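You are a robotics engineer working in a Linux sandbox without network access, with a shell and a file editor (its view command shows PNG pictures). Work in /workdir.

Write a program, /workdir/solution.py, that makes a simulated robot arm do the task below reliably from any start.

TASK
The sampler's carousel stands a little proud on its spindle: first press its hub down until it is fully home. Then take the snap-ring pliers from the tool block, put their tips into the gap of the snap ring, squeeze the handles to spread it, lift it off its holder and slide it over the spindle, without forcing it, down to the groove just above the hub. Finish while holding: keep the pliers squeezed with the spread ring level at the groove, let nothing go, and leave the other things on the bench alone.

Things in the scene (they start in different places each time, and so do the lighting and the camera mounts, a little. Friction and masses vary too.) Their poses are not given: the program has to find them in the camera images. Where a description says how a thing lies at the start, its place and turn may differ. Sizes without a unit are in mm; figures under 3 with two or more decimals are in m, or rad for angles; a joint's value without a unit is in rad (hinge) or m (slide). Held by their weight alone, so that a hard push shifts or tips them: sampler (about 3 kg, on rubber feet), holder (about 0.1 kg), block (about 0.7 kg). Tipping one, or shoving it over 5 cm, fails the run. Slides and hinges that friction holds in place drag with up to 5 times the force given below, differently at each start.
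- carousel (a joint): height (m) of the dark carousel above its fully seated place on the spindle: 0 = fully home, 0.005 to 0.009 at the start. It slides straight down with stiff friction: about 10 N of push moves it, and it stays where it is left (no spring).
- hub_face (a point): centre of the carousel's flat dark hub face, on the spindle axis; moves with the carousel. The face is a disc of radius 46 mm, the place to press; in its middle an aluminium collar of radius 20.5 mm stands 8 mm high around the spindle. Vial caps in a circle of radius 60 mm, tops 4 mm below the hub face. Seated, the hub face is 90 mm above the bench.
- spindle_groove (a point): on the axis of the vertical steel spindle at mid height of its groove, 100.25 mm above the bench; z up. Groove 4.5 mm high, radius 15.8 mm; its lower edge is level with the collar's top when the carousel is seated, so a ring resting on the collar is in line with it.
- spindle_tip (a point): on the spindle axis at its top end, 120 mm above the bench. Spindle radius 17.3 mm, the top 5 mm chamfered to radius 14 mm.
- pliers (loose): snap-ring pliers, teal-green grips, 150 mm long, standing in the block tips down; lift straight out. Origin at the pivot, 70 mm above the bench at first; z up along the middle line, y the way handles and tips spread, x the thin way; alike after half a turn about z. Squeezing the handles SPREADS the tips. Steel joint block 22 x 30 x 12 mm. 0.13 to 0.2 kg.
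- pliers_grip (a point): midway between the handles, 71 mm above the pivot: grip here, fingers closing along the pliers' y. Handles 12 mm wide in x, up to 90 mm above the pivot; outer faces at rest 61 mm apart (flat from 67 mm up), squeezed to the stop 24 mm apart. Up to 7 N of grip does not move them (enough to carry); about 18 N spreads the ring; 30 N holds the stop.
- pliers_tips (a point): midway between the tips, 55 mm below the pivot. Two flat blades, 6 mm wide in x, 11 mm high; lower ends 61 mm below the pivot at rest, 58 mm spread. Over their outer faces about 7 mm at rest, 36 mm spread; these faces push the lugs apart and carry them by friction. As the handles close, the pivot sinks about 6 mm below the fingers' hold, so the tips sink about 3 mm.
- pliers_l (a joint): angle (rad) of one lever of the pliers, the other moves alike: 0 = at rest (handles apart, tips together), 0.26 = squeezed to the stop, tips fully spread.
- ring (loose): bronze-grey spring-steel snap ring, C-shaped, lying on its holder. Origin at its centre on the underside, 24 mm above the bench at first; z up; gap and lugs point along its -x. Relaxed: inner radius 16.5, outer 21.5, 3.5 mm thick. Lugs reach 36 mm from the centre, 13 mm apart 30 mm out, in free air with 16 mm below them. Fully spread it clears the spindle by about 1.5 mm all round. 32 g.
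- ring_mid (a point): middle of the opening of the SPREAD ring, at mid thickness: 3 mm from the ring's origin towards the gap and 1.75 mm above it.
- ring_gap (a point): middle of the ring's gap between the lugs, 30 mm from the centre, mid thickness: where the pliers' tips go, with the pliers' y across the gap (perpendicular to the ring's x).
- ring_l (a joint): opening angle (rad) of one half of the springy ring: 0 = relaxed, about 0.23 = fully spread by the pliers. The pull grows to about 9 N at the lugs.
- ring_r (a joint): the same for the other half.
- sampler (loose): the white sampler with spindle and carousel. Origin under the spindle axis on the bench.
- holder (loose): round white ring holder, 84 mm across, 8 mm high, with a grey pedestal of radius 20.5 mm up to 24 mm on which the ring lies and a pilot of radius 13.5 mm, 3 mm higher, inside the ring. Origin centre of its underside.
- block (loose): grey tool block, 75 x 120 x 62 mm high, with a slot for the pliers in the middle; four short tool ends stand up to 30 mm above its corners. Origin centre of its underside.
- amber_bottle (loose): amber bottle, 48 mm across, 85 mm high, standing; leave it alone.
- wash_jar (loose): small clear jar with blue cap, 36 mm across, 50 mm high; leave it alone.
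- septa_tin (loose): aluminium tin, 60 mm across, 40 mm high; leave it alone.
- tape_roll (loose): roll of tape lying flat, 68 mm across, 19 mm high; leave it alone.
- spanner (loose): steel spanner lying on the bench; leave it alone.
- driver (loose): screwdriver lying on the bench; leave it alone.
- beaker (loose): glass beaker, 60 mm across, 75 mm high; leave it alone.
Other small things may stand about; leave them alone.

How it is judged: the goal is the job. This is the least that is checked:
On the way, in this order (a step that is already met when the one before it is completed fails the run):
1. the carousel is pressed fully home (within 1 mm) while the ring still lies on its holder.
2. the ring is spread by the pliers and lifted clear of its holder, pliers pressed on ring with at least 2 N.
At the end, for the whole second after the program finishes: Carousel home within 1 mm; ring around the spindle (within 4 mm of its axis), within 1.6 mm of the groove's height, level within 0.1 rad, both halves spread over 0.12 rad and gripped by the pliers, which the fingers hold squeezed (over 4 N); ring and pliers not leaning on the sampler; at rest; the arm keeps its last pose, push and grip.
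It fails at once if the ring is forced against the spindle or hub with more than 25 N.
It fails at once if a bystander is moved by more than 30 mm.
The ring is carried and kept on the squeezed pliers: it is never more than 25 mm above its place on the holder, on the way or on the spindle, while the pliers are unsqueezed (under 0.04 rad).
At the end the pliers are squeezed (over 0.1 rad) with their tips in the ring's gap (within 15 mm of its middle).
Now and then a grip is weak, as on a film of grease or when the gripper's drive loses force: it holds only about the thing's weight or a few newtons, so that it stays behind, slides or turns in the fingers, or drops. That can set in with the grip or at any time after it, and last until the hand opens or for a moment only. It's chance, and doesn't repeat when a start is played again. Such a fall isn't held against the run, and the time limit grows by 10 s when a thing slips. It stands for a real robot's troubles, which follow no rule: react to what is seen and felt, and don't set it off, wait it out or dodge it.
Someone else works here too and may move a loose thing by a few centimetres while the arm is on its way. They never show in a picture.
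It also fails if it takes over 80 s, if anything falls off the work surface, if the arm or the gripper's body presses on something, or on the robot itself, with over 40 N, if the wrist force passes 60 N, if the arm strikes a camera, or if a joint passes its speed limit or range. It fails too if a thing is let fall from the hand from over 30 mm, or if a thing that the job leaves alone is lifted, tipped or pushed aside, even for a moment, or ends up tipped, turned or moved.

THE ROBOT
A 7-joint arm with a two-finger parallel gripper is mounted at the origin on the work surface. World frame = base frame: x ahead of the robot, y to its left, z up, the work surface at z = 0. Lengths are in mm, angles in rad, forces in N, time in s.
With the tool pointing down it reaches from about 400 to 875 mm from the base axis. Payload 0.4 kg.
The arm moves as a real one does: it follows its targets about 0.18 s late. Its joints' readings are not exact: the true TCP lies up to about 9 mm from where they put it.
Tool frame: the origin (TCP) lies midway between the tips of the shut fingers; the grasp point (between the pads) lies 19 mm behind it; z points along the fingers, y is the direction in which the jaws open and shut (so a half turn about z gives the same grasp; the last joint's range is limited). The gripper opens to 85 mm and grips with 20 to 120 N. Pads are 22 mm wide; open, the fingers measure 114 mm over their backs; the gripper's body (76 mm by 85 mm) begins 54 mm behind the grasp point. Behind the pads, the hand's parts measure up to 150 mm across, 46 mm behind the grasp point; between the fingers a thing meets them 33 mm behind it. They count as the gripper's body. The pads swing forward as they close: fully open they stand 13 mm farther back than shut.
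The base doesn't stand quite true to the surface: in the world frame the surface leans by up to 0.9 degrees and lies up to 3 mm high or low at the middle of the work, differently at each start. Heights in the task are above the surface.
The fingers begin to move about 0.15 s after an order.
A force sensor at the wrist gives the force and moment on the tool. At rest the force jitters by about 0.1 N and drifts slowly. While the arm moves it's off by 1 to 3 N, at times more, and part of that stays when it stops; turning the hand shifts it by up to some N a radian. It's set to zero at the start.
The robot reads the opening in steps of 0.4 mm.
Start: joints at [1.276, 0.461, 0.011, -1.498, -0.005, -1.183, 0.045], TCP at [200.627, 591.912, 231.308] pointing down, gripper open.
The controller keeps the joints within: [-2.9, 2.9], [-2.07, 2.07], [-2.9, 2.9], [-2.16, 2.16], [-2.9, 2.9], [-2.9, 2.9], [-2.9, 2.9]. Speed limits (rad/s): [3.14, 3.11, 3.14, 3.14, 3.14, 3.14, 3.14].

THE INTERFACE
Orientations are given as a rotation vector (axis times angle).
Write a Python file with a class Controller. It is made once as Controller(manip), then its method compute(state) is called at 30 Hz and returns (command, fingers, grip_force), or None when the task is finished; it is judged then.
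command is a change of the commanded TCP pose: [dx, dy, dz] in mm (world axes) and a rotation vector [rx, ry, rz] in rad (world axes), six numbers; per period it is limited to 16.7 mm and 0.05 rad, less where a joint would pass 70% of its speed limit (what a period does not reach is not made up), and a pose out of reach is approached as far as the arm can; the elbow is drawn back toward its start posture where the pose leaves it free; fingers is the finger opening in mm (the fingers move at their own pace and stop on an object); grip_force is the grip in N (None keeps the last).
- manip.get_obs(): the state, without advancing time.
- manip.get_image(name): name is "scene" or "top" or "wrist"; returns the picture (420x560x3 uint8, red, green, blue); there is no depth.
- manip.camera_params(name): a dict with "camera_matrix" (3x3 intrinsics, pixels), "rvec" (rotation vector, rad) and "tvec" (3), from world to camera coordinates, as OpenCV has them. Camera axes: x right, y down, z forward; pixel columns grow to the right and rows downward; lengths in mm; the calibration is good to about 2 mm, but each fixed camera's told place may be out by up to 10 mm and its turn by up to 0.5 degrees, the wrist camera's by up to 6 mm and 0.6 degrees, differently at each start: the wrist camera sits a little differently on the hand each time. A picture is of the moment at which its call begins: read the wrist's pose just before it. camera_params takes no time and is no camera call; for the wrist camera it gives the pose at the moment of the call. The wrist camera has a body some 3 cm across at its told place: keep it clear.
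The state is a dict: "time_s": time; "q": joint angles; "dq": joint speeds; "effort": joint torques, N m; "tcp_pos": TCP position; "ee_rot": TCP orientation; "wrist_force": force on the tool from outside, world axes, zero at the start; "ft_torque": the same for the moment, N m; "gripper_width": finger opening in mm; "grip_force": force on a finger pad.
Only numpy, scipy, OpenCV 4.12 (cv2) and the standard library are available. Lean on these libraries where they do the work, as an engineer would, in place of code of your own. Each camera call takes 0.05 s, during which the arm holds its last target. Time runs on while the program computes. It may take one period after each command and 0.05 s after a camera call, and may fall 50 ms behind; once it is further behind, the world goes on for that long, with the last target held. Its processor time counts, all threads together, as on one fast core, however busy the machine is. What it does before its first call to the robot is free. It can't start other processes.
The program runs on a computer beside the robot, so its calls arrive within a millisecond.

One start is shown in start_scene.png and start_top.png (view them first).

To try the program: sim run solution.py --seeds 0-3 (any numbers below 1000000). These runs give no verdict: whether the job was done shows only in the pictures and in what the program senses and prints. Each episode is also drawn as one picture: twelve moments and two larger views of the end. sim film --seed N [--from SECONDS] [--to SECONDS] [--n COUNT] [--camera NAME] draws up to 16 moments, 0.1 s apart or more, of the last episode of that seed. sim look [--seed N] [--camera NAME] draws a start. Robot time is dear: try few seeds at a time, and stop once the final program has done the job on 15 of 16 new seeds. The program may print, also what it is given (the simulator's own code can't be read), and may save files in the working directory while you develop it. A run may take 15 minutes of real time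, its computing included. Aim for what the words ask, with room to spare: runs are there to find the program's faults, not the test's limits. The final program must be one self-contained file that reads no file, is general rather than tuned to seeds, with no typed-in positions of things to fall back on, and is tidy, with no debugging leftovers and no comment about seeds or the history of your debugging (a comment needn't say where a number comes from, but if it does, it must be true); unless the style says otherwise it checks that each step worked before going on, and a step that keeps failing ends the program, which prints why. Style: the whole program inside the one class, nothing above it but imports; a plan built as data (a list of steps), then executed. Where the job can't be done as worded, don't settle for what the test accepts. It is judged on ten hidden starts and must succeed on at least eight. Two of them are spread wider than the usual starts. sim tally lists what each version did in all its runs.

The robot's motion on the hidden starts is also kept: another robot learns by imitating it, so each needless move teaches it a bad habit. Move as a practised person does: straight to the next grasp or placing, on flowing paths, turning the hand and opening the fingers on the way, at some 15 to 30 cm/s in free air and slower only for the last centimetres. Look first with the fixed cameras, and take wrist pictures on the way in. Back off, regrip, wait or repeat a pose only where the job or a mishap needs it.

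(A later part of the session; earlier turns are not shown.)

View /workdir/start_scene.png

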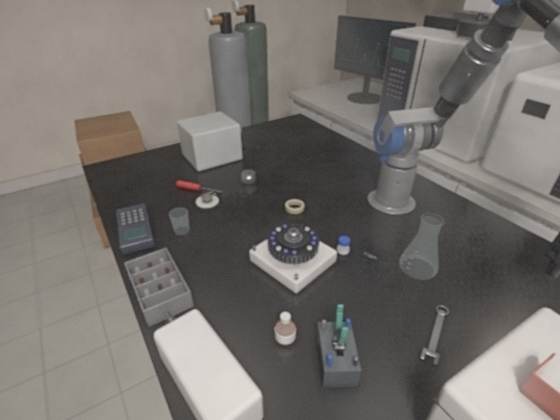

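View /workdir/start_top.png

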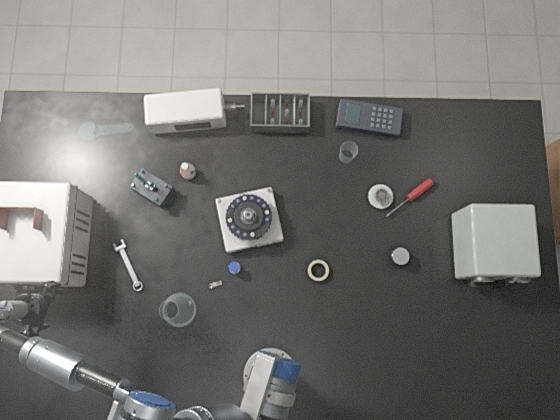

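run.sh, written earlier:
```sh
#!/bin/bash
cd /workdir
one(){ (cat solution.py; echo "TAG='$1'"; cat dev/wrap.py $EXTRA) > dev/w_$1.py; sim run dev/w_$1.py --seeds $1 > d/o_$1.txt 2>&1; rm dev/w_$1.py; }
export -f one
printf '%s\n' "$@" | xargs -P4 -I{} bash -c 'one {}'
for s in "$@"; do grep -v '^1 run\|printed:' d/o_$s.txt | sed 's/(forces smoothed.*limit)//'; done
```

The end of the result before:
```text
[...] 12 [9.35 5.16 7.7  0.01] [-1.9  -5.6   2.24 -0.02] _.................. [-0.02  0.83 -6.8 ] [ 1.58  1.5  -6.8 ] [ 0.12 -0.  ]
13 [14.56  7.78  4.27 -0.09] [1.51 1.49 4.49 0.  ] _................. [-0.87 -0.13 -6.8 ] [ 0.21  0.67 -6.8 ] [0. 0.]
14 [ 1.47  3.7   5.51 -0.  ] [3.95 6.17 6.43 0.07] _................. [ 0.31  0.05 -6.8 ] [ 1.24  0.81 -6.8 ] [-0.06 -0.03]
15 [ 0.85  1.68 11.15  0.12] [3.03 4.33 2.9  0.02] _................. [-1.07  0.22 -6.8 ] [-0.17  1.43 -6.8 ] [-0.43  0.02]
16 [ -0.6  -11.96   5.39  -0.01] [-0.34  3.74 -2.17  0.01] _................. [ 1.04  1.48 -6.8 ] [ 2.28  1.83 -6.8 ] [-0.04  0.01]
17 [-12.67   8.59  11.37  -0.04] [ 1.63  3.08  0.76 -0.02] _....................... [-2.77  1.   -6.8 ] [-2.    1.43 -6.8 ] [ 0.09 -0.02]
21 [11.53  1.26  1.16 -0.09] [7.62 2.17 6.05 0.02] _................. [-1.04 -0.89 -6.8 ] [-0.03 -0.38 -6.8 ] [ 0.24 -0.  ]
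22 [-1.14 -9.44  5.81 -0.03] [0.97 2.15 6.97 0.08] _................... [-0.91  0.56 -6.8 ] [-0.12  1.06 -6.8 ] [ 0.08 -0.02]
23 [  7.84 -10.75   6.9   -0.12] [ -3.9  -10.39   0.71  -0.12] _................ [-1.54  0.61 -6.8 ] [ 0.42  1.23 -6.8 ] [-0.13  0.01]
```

```bash
cd /workdir; python3 - <<'E'
from dev.ed import Ed
e=Ed()
e.r("    LIGHT, FIRM = 20.0, 45.0\n","    LIGHT, FIRM = 20.0, 45.0\n    PAD_MIDDLE = 19.0  # behind the TCP\n")
e.r("yield from self._ease_up(1.7)","yield from self._ease_up(max(1.7, -1.0 - left))")
e.w()
E
S="40 41 42 43 44 45 46 47"; dev/run.sh $S | grep -v drawn; python3 -W ignore -m dev.touch $S; python3 -m dev.end $S
```

```text
seed 40: ran (25.55 s, 0.17 s of it while the program computed)
  peaks : {'wrist_N': 31.07, 'joint_speed': 0.23}
    Done: holding the spread ring at the groove.
seed 41: ran (27.7 s, 0.17 s of it while the program computed)
  peaks : {'wrist_N': 29.92, 'joint_speed': 0.26}; upsets: ['sampler was moved 15 mm at 2.8 s']
    Done: holding the spread ring at the groove.
seed 42: ran (26.95 s, 0.15 s of it while the program computed)
  peaks : {'wrist_N': 30.07, 'joint_speed': 0.2}
    Done: holding the spread ring at the groove.
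seed 43: ran (28.0 s, 0.17 s of it while the program computed)
  peaks : {'wrist_N': 30.7, 'joint_speed': 0.24}
    Done: holding the spread ring at the groove.
seed 44: ran (25.63 s, 0.13 s of it while the program computed)
  peaks : {'wrist_N': 29.11, 'joint_speed': 0.4}
    Done: holding the spread ring at the groove.
seed 45: ran (29.12 s, 0.17 s of it while the program computed)
  peaks : {'wrist_N': 28.83, 'joint_speed': 0.24}
    Done: holding the spread ring at the groove.
seed 46: ran (26.04 s, 0.12 s of it while the program computed)
  peaks : {'wrist_N': 29.45, 'joint_speed': 0.44}
    Done: holding the spread ring at the groove.
seed 47: ran (29.21 s, 0.16 s of it while the program computed)
  peaks : {'wrist_N': 27.0, 'joint_speed': 0.45}
    Done: holding the spread ring at the groove.
40 sync [ 0.32 -0.20  0.28  0.25  0.25  0.43] F(2..-2) [ 0.01 -0.12 -0.09  0.03 -0.02  0.08  0.35  0.64  0.90] min -1.85 end -0.05 F -0.04
41 sync [ 0.54 -0.06  0.28  0.31  0.17  0.33] F(2..-2) [ 0.17  0.14  0.12 -0.04 -0.00  0.20  0.61  0.83   nan] min -1.66 end 0.14 F 0.14
42 sync [ 0.26  0.16  0.24  0.25  0.18  0.33] F(2..-2) [-0.01 -0.02 -0.05 -0.21  0.20  0.40  0.63  0.87   nan] min -1.56 end 0.48 F -0.18
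43 sync [ 0.10  0.56 -0.21  0.27  0.17  0.31] F(2..-2) [ 0.06 -0.05 -0.24 -0.22 -0.26 -0.20 -0.12  0.17  0.45] min -2.41 end -0.39 F -0.17
44 sync [ 0.02  0.20  0.18  0.18  0.15  0.47] F(2..-2) [ 0.06  0.12  0.24  0.19  0.15  0.15  0.08  0.36  0.48] min -3.08 end -0.91 F -0.17
45 sync [ 0.48 -0.37  0.27  0.23  0.25  0.40] F(2..-2) [-0.02 -0.06 -0.02 -0.08  0.21  0.44  0.76   nan   nan] min -1.13 end 0.42 F -0.12
46 sync [ 0.04  0.13  0.22  0.24  0.25  0.39] F(2..-2) [ 0.07 -0.10 -0.01 -0.06 -0.11  0.04 -0.08  0.09  0.33] min -2.86 end -0.87 F -0.08
47 sync [ 0.25 -0.31  0.22  0.18  0.15  0.22] F(2..-2) [-0.06 -0.03  0.20 -0.02  0.17  0.18  0.62  0.93  1.22] min -2.13 end 0.15 F -0.02
40 [ 6.7 11.4 15.7 17.7] gap err 0.5 sq [ 1.0  0.3] sp err 0.9 ease [ 0.3  0.1] [ 0.0  1.0  2.0  2.0]
41 [ 7.3 11.6 15.9 18.0] gap err 0.4 sq [ 1.0  0.7] sp err 0.5 ease [ 1.0  0.1] [ 0.0  0.1  0.1  0.8  1.5  1.6  1.6  1.6  2.2  2.5  2.7  2.8  2.8  1.9  1.7  1.8]
42 [ 7.1 11.0 15.2 17.4] gap err 0.5 sq [ 1.8  1.4] sp err 0.3 ease [ 0.3  0.0] [ 0.0  1.5  2.5  2.3  2.2  2.7  2.5  2.3  2.2  2.2  2.6  2.4  2.3  2.2  2.1]
43 [ 7.4 11.2 15.8 17.9] gap err 0.5 sq [ 1.9  1.3] sp err 0.2 ease [ 0.3  0.1] [ 0.0  1.3  2.3  2.1  2.0  2.4  2.4  2.2  2.1  2.0  2.3  2.3  2.2  2.1  2.0]
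44 [ 7.0 10.9 15.0 17.1] gap err 0.7 sq [ 1.9  1.6] sp err 0.4 ease [ 0.7  0.2] [ 0.0  2.4  2.8  2.6  2.4  2.3]
45 [ 7.2 11.6 16.3 18.4] gap err 0.3 sq [ 0.8  0.4] sp err 0.7 ease [ 0.6  0.1] [ 0.0  0.0  0.0  0.1  1.0  1.7  1.7  1.7  1.8  1.8  1.8  2.2  2.4  2.4  2.5  2.5  2.6  2.6  2.6  2.4  1.6  1.5]
46 [ 7.1 11.0 15.0 17.2] gap err 0.8 sq [ 1.4  0.8] sp err 0.3 ease [ 0.3  0.1] [ 0.0  1.0  2.0  1.9  1.8  2.3  2.2  2.1  2.0]
47 [ 7.0 11.1 14.9 17.0] gap err 0.4 sq [ 1.5  1.2] sp err 0.6 ease [ 0.3  0.0] [ 0.0  2.0  3.0  2.6  2.9  3.1  2.8  2.6  3.1  2.8  2.6  2.5  3.0  2.8  2.6  2.4  2.4  2.9  2.7  2.6  2.4  2.3  2.2  2.3  2.7  2.6  2.5  2.4  2.4  2.3]
```

```bash
cd /workdir; python3 - <<'E'
from dev.ed import Ed
e=Ed()
e.r("self._set_shrug(rise + 0.6 * errors[-1])","self._set_shrug(rise + 0.6 * (errors[-1] - np.clip(errors[-1], -0.5, 0.5)))")
e.r("np.abs(errors).max() < 0.35","np.abs(errors).max() < 0.4")
e.w()
E
cat > dev/x3.py <<'E'
_W=Controller
class Controller(_W):
    k=0;done=False
    def compute(s,st):
        r=super().compute(st)
        if r is None: return r
        c,w,f=r;z=st['tcp_pos'][2]
        if TAG=='50' and not s.done:
            if s.held_pliers is not None: s.k=1;w=61.0 if w<70 else w
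            if s.k and w>70: s.done=True
        if TAG=='51' and s._step=='enter gap' and z>265 and not s.done:
            s.k+=1;w=60.5
            if 10<s.k<13: w=61.4
            if s.k>13: s.done=True
        if TAG=='52' and not s.done and s.pliers is not None:
            s.done=True;s.pliers.pose[:2]+=[35,-30];s.ring.pose[:2]+=[-35,30]
        if TAG=='52' and s._step=='lift ring' and not s.k: s.k=1;s.sampler.pose[:2]+=[-30,25]
        if TAG=='53' and not s.done:
            if s._step=='lift ring': s.k=1
            if s.k: w=max(w,57)
            if s.k and w>70: s.done=True
        return c,w,f
E
cp solution.py /tmp/s.py; sed -i 's/if bottomed or stalled:/if (bottomed and TAG!="52") or stalled:/' solution.py; EXTRA=dev/x3.py dev/run.sh 50 51 52 53; cp /tmp/s.py solution.py;  python3 -m dev.end 50 51 52 53
```

```text
seed 50: ran (30.41 s, 0.16 s of it while the program computed)
  peaks : {'wrist_N': 32.42, 'joint_speed': 0.29}
    11.8 s, enter gap: lost hold of the pliers
    Done: holding the spread ring at the groove.
seed 50 drawn, picture: /workdir/pics/film_46_50.png
seed 51: ran (22.02 s, 0.14 s of it while the program computed)
  peaks : {'wrist_N': 32.75, 'joint_speed': 0.21}
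    12.7 s, enter gap: lost hold of the pliers
    15.9 s, take pliers: the wrist camera does not show the target
    17.4 s, take pliers: the wrist camera does not show the target
    19.0 s, take pliers: the wrist camera does not show the target
    20.5 s, take pliers: the wrist camera does not show the target
    Giving up: 'take pliers' failed 4 times.
seed 51 drawn, picture: /workdir/pics/film_47_51.png
seed 52: stopped at 7.25 s: the force at the wrist passed 60 N (7.25 s, 0.15 s of it while the program computed)
  peaks : {'wrist_N': 60.15, 'joint_speed': 0.21}
seed 52 drawn, picture: /workdir/pics/film_45_52.png
seed 53: ran (41.32 s, 0.15 s of it while the program computed)
  peaks : {'wrist_N': 27.63, 'joint_speed': 0.27}
    18.6 s, lift ring: the handles did not close
    Done: holding the spread ring at the groove.
seed 53 drawn, picture: /workdir/pics/film_48_53.png
50 [ 6.4 11.5 20.3 22.1] gap err 2.3 sq [ 0.5  0.6] sp err 0.2 ease [ 0.3  0.1] [ 0.0  0.9  1.8  1.9]
53 [ 6.0 10.1 14.6 31.5] gap err 0.5 sq [ 1.0  1.0] sp err 1.1 ease [ 0.5  0.1] [ 0.0  0.3  0.7  0.9  1.2  1.8  2.1  2.3  2.5  2.7  2.9  3.1  2.7  1.9  1.8]
```

```bash
cd /workdir; python3 -m dev.lg 52 6.7 7.3 2;echo; python3 -m dev.lg 50 10.1 11.9 4; echo;python3 -m dev.lg 51 11.9 12.8 2; sim film --seed 51 --from 12.3 --to 14.5 --n 8
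```

View /workdir/pics/film_48_53.png

```text
6.72 press [620.2 -51.3 83.3] [-0.2 -0.1 -5.1] [-0.3 -0.4 0.0 0.0] [-3.7 1.9 10.0] 0.0 0.0 5.0
6.78 press [620.2 -51.3 82.7] [-0.1 -0.1 -5.1] [-0.3 -0.4 0.0 0.0] [-5.9 2.8 17.3] 0.0 0.0 8.6
6.85 press [620.3 -51.3 82.6] [-0.2 -0.1 -5.5] [-0.3 -0.4 0.0 -0.0] [-9.8 4.0 24.9] 0.0 0.0 12.6
6.92 press [620.3 -51.3 82.6] [-0.2 -0.1 -5.8] [-0.3 -0.4 0.0 -0.0] [-13.0 5.3 31.9] 0.0 0.0 16.1
6.98 press [620.4 -51.3 82.5] [-0.3 -0.1 -6.0] [-0.3 -0.4 0.0 -0.0] [-15.3 5.8 37.7] 0.0 0.0 19.0
7.05 press [620.4 -51.3 82.4] [-0.3 -0.1 -6.1] [-0.3 -0.4 0.0 -0.0] [-17.0 6.8 43.3] 0.0 0.0 21.8
7.12 press [620.4 -51.3 82.4] [-0.3 -0.1 -6.2] [-0.4 -0.4 0.0 -0.0] [-18.9 7.3 48.6] 0.0 0.0 24.5
7.18 press [620.4 -51.3 82.3] [-0.3 -0.1 -6.1] [-0.4 -0.4 0.0 -0.0] [-20.2 7.8 53.7] 0.0 0.0 27.0

10.18 take  [374.3 -385.6 114.5] [-0.1 0.1 -5.6] [-0.1 -0.6 0.0 -0.0] [0.6 0.3 -0.8] 85.0 85.0 0.0
10.31 take  [374.2 -385.6 111.2] [-0.1 0.1 -3.0] [-0.1 -0.6 0.0 -0.0] [0.5 0.7 -0.4] 66.0 85.0 0.0
10.49 take  [374.3 -385.7 109.3] [-0.1 0.2 -1.4] [-0.1 -0.6 0.0 -0.0] [0.7 0.8 0.3] 60.5 68.2 0.0
10.62 take  [374.2 -385.6 108.4] [-0.0 0.1 -0.7] [-0.1 -0.5 0.0 -0.0] [0.8 0.3 -0.1] 58.5 61.8 0.0
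10.81 take  [374.8 -385.6 108.1] [-0.6 0.1 6.4] [-0.2 -0.5 0.0 -0.0] [-0.1 5.9 22.6] 58.5 58.7 13.1
10.99 take  [373.1 -384.7 109.4] [1.0 -0.8 14.2] [-0.1 -0.6 0.0 -0.0] [1.1 0.4 -1.8] 58.5 61.0 2.6
11.12 take  [371.5 -383.4 115.3] [2.7 -2.0 23.7] [0.1 -0.8 0.0 -0.0] [0.6 -0.2 -2.8] 58.5 61.0 2.6
11.31 take  [372.8 -384.5 133.5] [1.4 -1.0 32.9] [0.5 -1.1 0.0 -0.0] [-0.1 0.6 -1.4] 58.5 61.0 2.5
11.49 take  [374.6 -386.0 161.5] [-0.4 0.5 32.5] [0.5 -1.1 0.0 -0.0] [2.7 0.8 -3.1] 58.5 61.0 2.5
11.68 enter [374.8 -386.1 190.1] [-0.7 1.5 41.9] [0.5 -1.0 0.0 0.0] [1.2 0.4 -1.6] 58.5 61.0 2.3
11.86 take  [374.5 -384.6 224.5] [-0.3 5.6 26.5] [0.4 -0.9 0.0 0.0] [0.4 -1.4 1.1] 85.0 61.0 0.0

11.94 enter [481.9 333.8 255.5] [1.9 -55.0 12.7] [0.5 -0.1 0.0 0.0] [-0.5 0.6 -0.2] 58.5 58.7 9.1
12.01 enter [484.3 320.7 263.6] [0.1 -59.2 5.2] [0.5 -0.1 0.0 0.0] [-0.4 1.4 -0.2] 58.5 58.7 9.1
12.07 enter [484.8 305.6 267.1] [0.3 -61.4 2.1] [0.5 -0.1 0.0 0.0] [-1.0 1.9 1.8] 58.5 58.7 9.1
12.19 enter [485.9 272.5 270.2] [0.4 -58.6 -0.5] [0.5 -0.1 0.0 0.0] [-0.6 -0.2 -0.9] 58.5 58.7 9.0
12.26 enter [486.3 256.9 271.5] [0.7 -60.4 -1.7] [0.5 -0.1 0.0 0.0] [0.4 0.6 -1.5] 58.5 60.6 8.0
12.38 enter [487.3 225.0 272.0] [0.9 -58.8 -2.1] [0.5 -0.1 0.0 0.0] [0.4 -1.8 -2.2] 58.5 60.6 8.0
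12.44 enter [488.1 208.2 272.6] [0.7 -59.3 -2.7] [0.5 -0.1 0.0 0.0] [-1.1 -1.9 -0.4] 58.5 60.6 8.0
12.51 enter [488.7 192.6 272.7] [0.8 -61.0 -2.7] [0.5 -0.1 0.0 0.0] [-0.8 0.0 -1.0] 58.5 60.6 8.0
12.62 enter [489.9 159.7 272.8] [0.8 -58.5 -2.8] [0.5 -0.1 0.0 0.0] [0.3 -1.1 -0.2] 58.5 60.6 8.0
12.69 enter [490.7 144.4 273.2] [0.6 -60.5 -3.2] [0.5 -0.1 0.0 0.0] [-0.2 0.7 1.4] 58.5 61.4 0.0
picture: /workdir/pics/part_0_51.png
```

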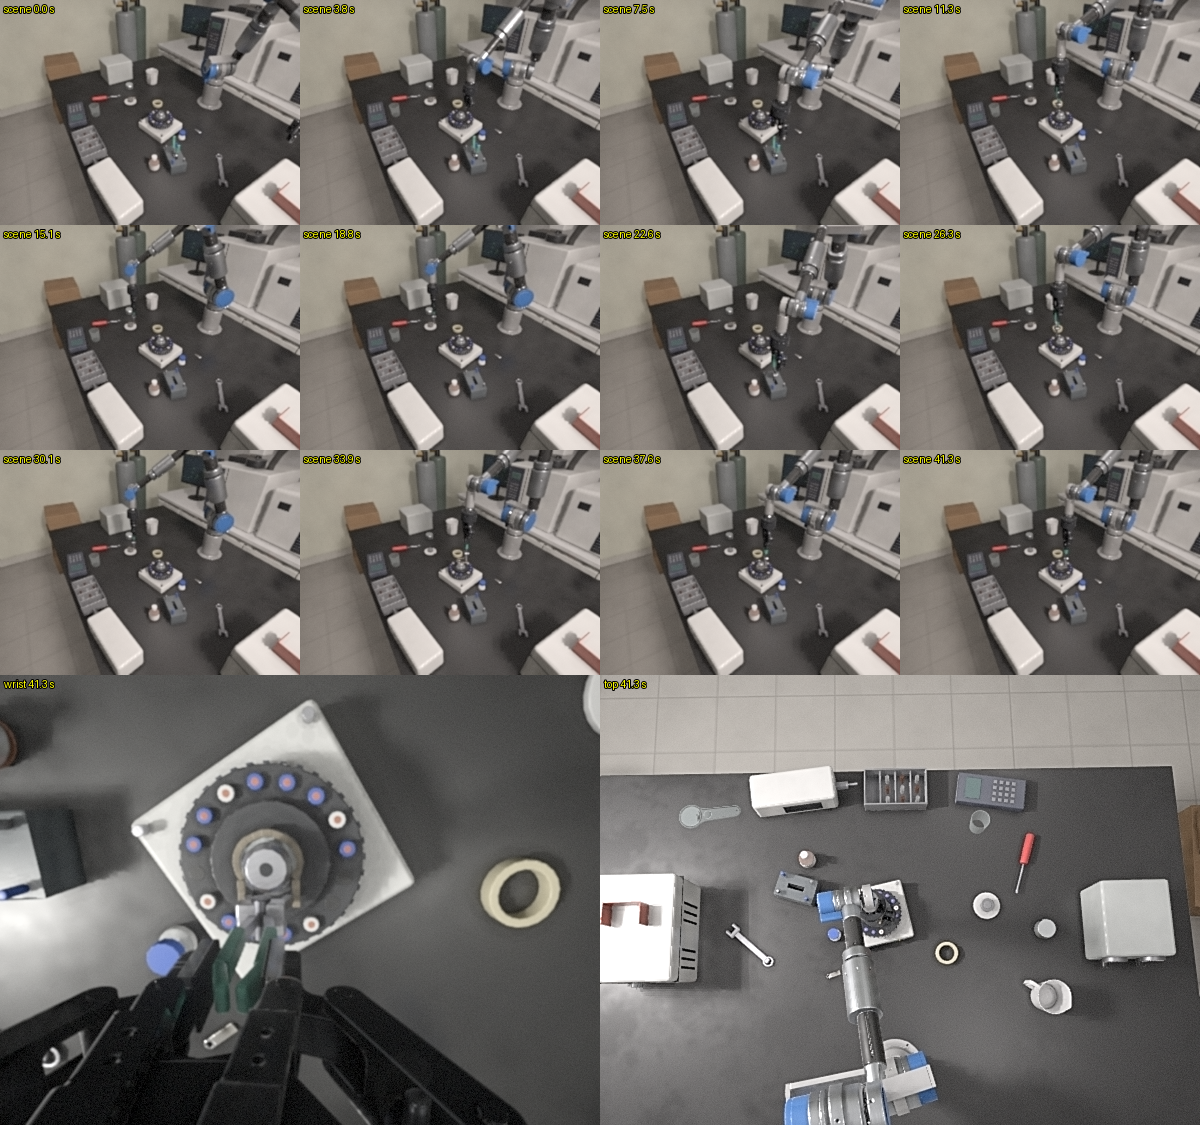

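```bash
cd /workdir; python3 - <<'E'
from dev.ed import Ed
e=Ed()
e.r('''        touch, drag, heights = None, [], deque(maxlen=20)
''','''        touch, drag, heights, loads = None, [], deque(maxlen=20), deque(maxlen=4)
        self.velocity[:] = 0
''')
e.r('''            load = np.linalg.norm(self.forces[-1] - zero)
            height = self._hand_pose()[2]
            heights.append(height)
''','''            force, height = self.forces[-1] - zero, self._hand_pose()[2]
            load = np.linalg.norm(force)
            heights.append(height)
            loads.append(load)
''')
e.r('''            self._steer(goal(), climb=0)
            self.target[2] -= 0.24 * (self.PRESS_LIMIT - load) * self.PERIOD
''','''            coming = load + 3 * (load - loads[0])  # the arm builds up force late
            self.target[:2] += 0.08 * force[:2] * self.PERIOD
            self.target[2] -= min(0.26 * (self.PRESS_LIMIT - coming), 14) * self.PERIOD
''')
e.r("39.0, 56.0","39.0, 55.0");e.r("heights[-2] - height > 0.02","heights[-2] - height > 0.015")
e.r('''            self.opening = max(self.CARRY, self.opening - 30 * self.dt)
            self._steer(grasp)''','''            self.opening = max(self.CARRY, self.opening - 30 * self.dt)
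            self._steer(grasp + [0, 0, 3, 0])  # the closing pads would push the pliers down''')
e.r("self.forces = deque(maxlen=45)","self.forces, self.grips = deque(maxlen=45), deque(maxlen=6)")
e.r("        self.targets.append(","        self.grips.append(state[\"grip_force\"])\n        self.targets.append(")
e.r('''return self.state["grip_force"] > 0.3 or''','''return max(self.grips) > force or''')
e.r("def _holding(self):","def _holding(self, force=0.3):")
e.r('''        if self.held_pliers[2] < self.grip_depth - 4''','''        if not self._holding(5):
            raise self.Fault("the grip has gone weak", resume="take pliers")
        if self.held_pliers[2] < self.grip_depth - 4''')
e.f('_squeezed','');e.r("if self._squeezed() and",'if self.state["gripper_width"] < 26 and')
e.w()
E
cp solution.py /tmp/s.py; sed -i 's/if bottomed or stalled:/if stalled:/' solution.py; EXTRA=dev/x3.py dev/run.sh 50 52; cp /tmp/s.py solution.py; python3 -m dev.lg 52 6.5 10 6 | cut -c1-130; python3 - <<'E'
from dev.u import *
for s in(40,44,52):
    L=load(s)['log'];t=np.array([l[1]['time_s'] for l in L]);P=np.array([l[1]['tcp_pos'] for l in L]);T=np.arange(0,t[-1],.33);Q=np.array([np.interp(T,t,p) for p in P.T]).T
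    print(s,(np.linalg.norm(np.diff(Q,axis=0),axis=1)/3.3).round().astype(int),'\n',Q[:,2].round().astype(int), max(l[1]['wrist_force'][2] for l in L if l[0]=='take pliers' and l[1]['gripper_width']>50))
E
```

```text
seed 50: ran (40.04 s, 0.12 s of it while the program computed)
  peaks : {'wrist_N': 53.17, 'joint_speed': 0.29}
    14.3 s, take pliers: the grip has gone weak
    30.8 s, fit ring: the spread ring is no longer on the tips
    33.9 s, enter gap: the wrist camera does not show the target
    35.4 s, enter gap: the wrist camera does not show the target
    37.0 s, enter gap: the wrist camera does not show the target
    38.6 s, enter gap: the wrist camera does not show the target
    Giving up: 'enter gap' failed 4 times.
seed 50 drawn, picture: /workdir/pics/film_50_50.png
seed 52: ran (34.33 s, 0.13 s of it while the program computed)
  peaks : {'wrist_N': 52.82, 'joint_speed': 0.26}
    14.4 s, take pliers: the pliers slipped in the fingers
    Done: holding the spread ring at the groove.
seed 52 drawn, picture: /workdir/pics/film_49_52.png
6.50 press [620.2 -53.6 84.9] [-0.5 0.0 -4.6] [0.0 -0.4 0.0 0.0] [-3.3 1.7 9.8] 0.0 0.0 4.9
6.70 press [620.2 -53.6 83.1] [-0.5 0.0 -5.1] [0.0 -0.4 0.0 0.0] [-3.6 1.9 10.2] 0.0 0.0 5.0
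6.90 press [620.3 -53.6 82.6] [-0.8 0.1 -4.3] [0.0 -0.4 0.0 0.0] [-12.8 5.0 33.1] 0.0 0.0 16.7
7.10 press [620.3 -53.6 82.4] [-1.0 0.2 -3.4] [0.0 -0.4 0.0 0.0] [-16.1 6.6 47.6] 0.0 0.0 23.8
7.30 press [620.3 -53.5 82.5] [-1.3 0.3 -4.2] [0.0 -0.4 0.0 0.0] [-13.9 5.8 42.5] 0.0 0.0 21.3
7.50 press [620.3 -53.5 82.5] [-1.5 0.3 -4.6] [0.0 -0.4 0.0 0.0] [-13.7 5.6 44.4] 0.0 0.0 22.3
7.70 press [620.3 -53.5 82.5] [-1.7 0.4 -4.8] [0.0 -0.4 0.0 0.0] [-14.0 5.9 45.4] 0.0 0.0 22.8
7.90 press [620.3 -53.5 82.5] [-1.9 0.5 -5.1] [0.0 -0.4 0.0 0.0] [-14.1 5.6 46.3] 0.0 0.0 23.3
8.10 press [620.3 -53.5 82.5] [-2.2 0.6 -5.3] [0.0 -0.4 0.0 0.0] [-13.9 5.7 47.2] 0.0 0.0 23.7
8.30 press [620.3 -53.5 82.5] [-2.4 0.6 -5.5] [0.0 -0.4 0.0 0.0] [-13.9 5.7 47.8] 0.0 0.0 24.1
8.50 press [620.3 -53.5 82.5] [-2.6 0.7 -5.7] [0.0 -0.4 0.0 0.0] [-13.6 5.4 48.3] 0.0 0.0 24.4
8.70 press [620.3 -53.5 82.5] [-2.8 0.8 -5.9] [0.0 -0.4 0.0 0.0] [-13.6 5.4 48.9] 0.0 0.0 24.7
8.90 press [620.3 -53.5 82.5] [-3.1 0.9 -6.0] [0.0 -0.4 0.0 0.0] [-13.7 5.6 49.5] 0.0 0.0 24.8
9.10 press [620.3 -53.5 82.5] [-3.3 0.9 -6.2] [0.0 -0.4 0.0 0.0] [-13.4 5.4 49.7] 0.0 0.0 25.0
9.30 press [620.3 -53.4 82.5] [-3.5 1.0 -6.3] [0.0 -0.4 0.0 0.0] [-13.1 5.3 49.9] 0.0 0.0 25.1
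9.50 press [620.3 -53.4 82.5] [-3.7 1.1 -6.5] [0.0 -0.4 0.0 0.0] [-13.1 5.1 50.1] 0.0 0.0 25.3
9.70 press [620.3 -53.4 82.5] [-3.9 1.2 -6.6] [0.0 -0.4 0.0 0.0] [-12.8 5.0 50.4] 0.0 0.0 25.4
9.90 press [620.3 -53.4 82.5] [-4.1 1.2 -6.7] [0.0 -0.4 0.0 0.0] [-12.9 5.0 50.8] 0.0 0.0 25.5
40 [ 0  8 24 26 26 27 26 26 26 28 19  6  3  3  3  1  1  1  1  1 17 24 27 26 26 22 15  6  4  4  2  0  1 10 15 19 24 26 26 27 25 27 22  9  3  2  1  1  1  0  0  0  1  4 18 21 26 19  7  2  2  2  2  2  1  0
  0  0  0  0  0  1] 
 [231 231 241 249 250 250 251 251 252 247 198 147 127 117 109 100  96  92  89  86  87 142 194 205 210 210 203 166 147 132 119 111 111 111 145 195 254 272 273 274 273 273 234 178 149 139 133 129 127
 130 132 133 135 137 151 211 268 281 260 242 236 229 224 219 214 210 208 208 207 206 205 205 207] 16.926812749918405
44 [ 0  9 25 26 26 26 27 25 26 12  5  3  3  2  1  1  1  1  1  1  0 14 24 27 21  9  5  4  4  2  0  3 14 17 18 25 25 26 26 28 15  6  2  2  1  1  1  1  0  0  0  3  9 24 25 26 20  9  3  2  2  2  2  1  0  0
  0  0  0  0  1  0  0] 
 [231 231 243 249 250 250 250 252 241 186 147 131 123 114 107 103  99  94  91  87  84  84 130 188 206 189 162 145 131 118 113 112 122 166 221 267 273 274 274 254 195 153 135 128 123 118 116 119 121
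 122 123 125 134 164 242 275 281 263 238 229 223 218 213 208 205 204 203 202 201 201 200 203 203 202] 23.042520408533477
52 [ 0 10 25 26 26 26 26 25 27 25 25 12  4  3  3  2  1  1  1  1  0  0  0  0  0  0  0  0  0  0  0  0  0 10 22 27 25 19  7  5  4  4  2  0  2  0  1  0  1  8 15 17 22 25 27 25 27 25 28 21  7  2  2  2  1  0
  1  1  1  1  3 15 21 24 27 25 27 25 17  5  2  2  2  2  2  1  0  0  0  0  0  0  0  0  0  0  0  0  0] 
 [231 231 246 251 252 252 252 254 253 255 237 178 137 123 114 105  98  94  90  87  84  83  82  82  82  82  82  82  82  82  82  82  82  83 113 177 204 205 179 160 145 131 118 111 112 118 117 113 111
 114 141 192 248 271 274 274 274 274 271 225 171 147 142 136 131 127 126 128 131 132 134 143 193 259 275 281 281 282 281 249 237 230 224 219 213 208 205 203 202 203 204 204 204 204 204 204 204 204
 204 204] 17.88892299103689
```

```bash
cd /workdir; grep -c "if bottomed or stalled" solution.py; python3 - <<'E'
from dev.u import *
np.set_printoptions(precision=3)
D=load(52)
for t,i,n,o,_,S in D['ev']:
    if 13<t<17.3 and 'pliers' in n: print('%.2f'%t,i,n,S['pliers'].pose,S['held_pliers'])
D=load(50)
for t,i,n,o,_,S in D['ev']:
    if n=='_see_held_ring' or (n=='_see_ring' and 20.5<t<24): print('%.2f'%t,i,n,o,D['shot'][i][2]['tcp_pos'],S['held_ring'] if 'held' in n else (S['held_pliers'],S['ring'].pose),D['shot'][i][2]['wrist_force'].round(1))
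I=[i for t,i,n,o,_,S in D['ev'] if n=='_see_held_ring'];open('/tmp/i','w').write(' '.join(map(str,[I[0]-1]+list(np.linspace(I[0],I[-1],8).astype(int)))))
E
python3 -m dev.sh 50 80 $(cat /tmp/i)
```

View /workdir/d/m.png

```text
1
13.03 36 _see_pliers [ 486.627 -279.574   64.048   -0.737] None
13.25 37 _see_pliers [ 486.609 -279.586   63.807   -0.74 ] None
13.47 38 _see_pliers [ 486.649 -279.629   63.586   -0.739] None
13.68 39 _see_pliers [ 486.683 -279.742   63.567   -0.74 ] None
14.07 40 _see_pliers [ 490.108 -282.85    72.584   -0.682] None
14.42 41 _see_held_pliers [ 490.108 -282.85    72.584   -0.682] [ -1.506  -0.189 -46.212   0.016   0.005   0.048]
14.63 42 _see_pliers [ 486.212 -278.234   60.7     -0.702] None
14.85 43 _see_pliers [ 485.012 -280.009   63.606   -0.71 ] None
15.07 44 _see_pliers [ 485.35  -280.229   63.497   -0.71 ] None
15.52 45 _see_pliers [ 486.346 -280.812   65.524   -0.693] None
15.87 46 _see_held_pliers [ 486.346 -280.812   65.524   -0.693] [ -1.682  -0.098 -45.922   0.013   0.005   0.044]
16.08 47 _see_held_pliers [ 486.346 -280.812   65.524   -0.693] [ -1.334  -0.154 -45.922   0.013   0.005   0.041]
16.30 48 _see_held_pliers [ 486.346 -280.812   65.524   -0.693] [ -0.986  -0.209 -45.922   0.014   0.005   0.038]
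16.52 49 _see_held_pliers [ 486.346 -280.812   65.524   -0.693] [ -1.334  -0.154 -45.922   0.014   0.005   0.041]
16.73 50 _see_held_pliers [ 486.346 -280.812   65.524   -0.693] [ -1.414  -0.118 -45.922   0.014   0.005   0.038]
16.95 51 _see_held_pliers [ 486.346 -280.812   65.524   -0.693] [ -1.414  -0.118 -45.922   0.014   0.005   0.038]
17.17 52 _see_held_pliers [ 486.346 -280.812   65.524   -0.693] [ -1.545  -0.001 -45.922   0.014   0.006   0.035]
20.68 73 _see_ring None [377.882 329.039 225.761] (array([ -2.353,   0.834, -47.372,   0.011,   0.018,   0.037]), array([401.297, 396.746,  25.21 ,   0.42 ])) [ 2.6 -0.5 -0.7]
20.89 74 _see_ring None [377.088 368.276 187.61 ] (array([ -2.353,   0.834, -47.372,   0.011,   0.018,   0.037]), array([401.063, 396.309,  22.673,   0.407])) [ 0.   1.1 -1.9]
21.11 75 _see_ring None [377.692 380.46  162.069] (array([ -2.353,   0.802, -47.372,   0.009,   0.018,   0.037]), array([400.999, 395.572,  22.027,   0.402])) [-0.2 -0.2 -2. ]
21.32 76 _see_ring None [377.644 383.183 147.965] (array([ -2.105,   0.802, -47.372,   0.01 ,   0.019,   0.038]), array([400.975, 395.31 ,  22.696,   0.406])) [ 0.3  0.7 -1.4]
21.54 77 _see_ring None [377.289 383.407 141.843] (array([ -2.105,   0.787, -47.372,   0.009,   0.019,   0.038]), array([400.891, 395.253,  22.733,   0.412])) [ 0.1 -0.1 -1.3]
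21.76 78 _see_ring None [376.435 383.42  137.494] (array([ -2.088,   0.757, -47.372,   0.009,   0.019,   0.038]), array([400.899, 395.181,  22.64 ,   0.414])) [ 0.2  0.  -1.6]
21.98 79 _see_ring None [375.894 382.856 133.548] (array([ -2.105,   0.787, -47.372,   0.01 ,   0.019,   0.039]), array([401.003, 395.155,  22.72 ,   0.411])) [ 0.5  0.5 -0.7]
22.39 80 _see_ring None [375.431 382.04  126.94 ] (array([ -2.105,   0.787, -47.372,   0.01 ,   0.019,   0.039]), array([400.941, 395.135,  22.553,   0.396])) [ 0.2  0.6 -1.5]
24.07 81 _see_held_ring True [376.025 382.555 139.08 ] [  25.364    2.83  -111.158   -0.022    0.       0.       0.25 ] [ 0.3  0.2 -1.9]
24.07 82 _see_held_ring True [375.744 382.246 140.714] [  25.421    2.91  -111.158   -0.005    0.       0.       0.25 ] [ 0.4 -0.  -2.2]
24.31 83 _see_held_ring True [375.842 382.301 153.25 ] [  25.757    3.426 -111.158    0.016    0.       0.       0.25 ] [ 0.4  0.3 -4.5]
24.52 84 _see_held_ring True [376.979 382.098 199.722] [  26.674    4.109 -111.158    0.038    0.       0.       0.25 ] [-0.4  1.  -1.6]
24.74 85 _see_held_ring True [386.733 366.757 245.397] [  26.674    4.109 -111.158    0.038    0.       0.       0.25 ] [-2.1  3.  -1.6]
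24.96 86 _see_held_ring True [413.467 323.463 269.191] [  26.615    3.996 -111.158    0.033    0.       0.       0.25 ] [-0.4  1.4 -1.9]
25.18 87 _see_held_ring True [442.448 274.773 274.462] [  26.558    3.883 -111.158    0.027    0.       0.       0.25 ] [-0.4  1.9 -3.2]
25.39 88 _see_held_ring True [471.346 226.416 279.817] [  26.62     3.794 -111.158    0.024    0.       0.       0.25 ] [-0.9  0.4 -1.8]
25.61 89 _see_held_ring True [500.257 178.19  280.419] [  26.62     3.794 -111.158    0.024    0.       0.       0.25 ] [-0.7  0.8 -1.2]
25.82 90 _see_held_ring True [524.561 137.162 273.988] [  26.62     3.794 -111.158    0.024    0.       0.       0.25 ] [-0.2  0.  -1.2]
26.04 91 _see_held_ring True [539.923 114.984 254.491] [  26.675    3.787 -111.158    0.02     0.       0.       0.25 ] [ 0.7  0.5 -1.4]
26.26 92 _see_held_ring True [541.936 108.235 240.16 ] [  26.668    3.722 -111.158    0.017    0.       0.       0.25 ] [ 0.6  0.7 -2.2]
26.48 93 _see_held_ring True [542.389 106.369 234.609] [  26.668    3.65  -111.158    0.017    0.       0.       0.25 ] [ 0.3 -0.5 -2. ]
26.69 94 _see_held_ring True [541.733 107.562 229.297] [  26.539    3.708 -111.158    0.017    0.       0.       0.25 ] [ 0.5  0.6 -1.6]
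26.91 95 _see_held_ring True [541.608 108.146 225.603] [  26.241    3.767 -111.158    0.021    0.       0.       0.25 ] [ 0.2  0.7 -2. ]
27.12 96 _see_held_ring True [541.879 108.259 222.081] [  26.235    3.77  -111.158    0.021    0.       0.       0.25 ] [ 0.6 -0.2 -2.1]
27.34 97 _see_held_ring True [542.178 108.525 218.573] [  26.31     3.767 -111.158    0.023    0.       0.       0.25 ] [ 0.2  0.4 -1.6]
27.56 98 _see_held_ring True [542.258 108.549 215.111] [  26.31     3.767 -111.158    0.023    0.       0.       0.25 ] [ 0.4  0.4 -1.9]
30.84 99 _see_held_ring False [542.26  108.506 204.755] [  26.31     3.767 -111.158    0.023    0.       0.       0.25 ] [ 0.2  0.3 -1.9]
```

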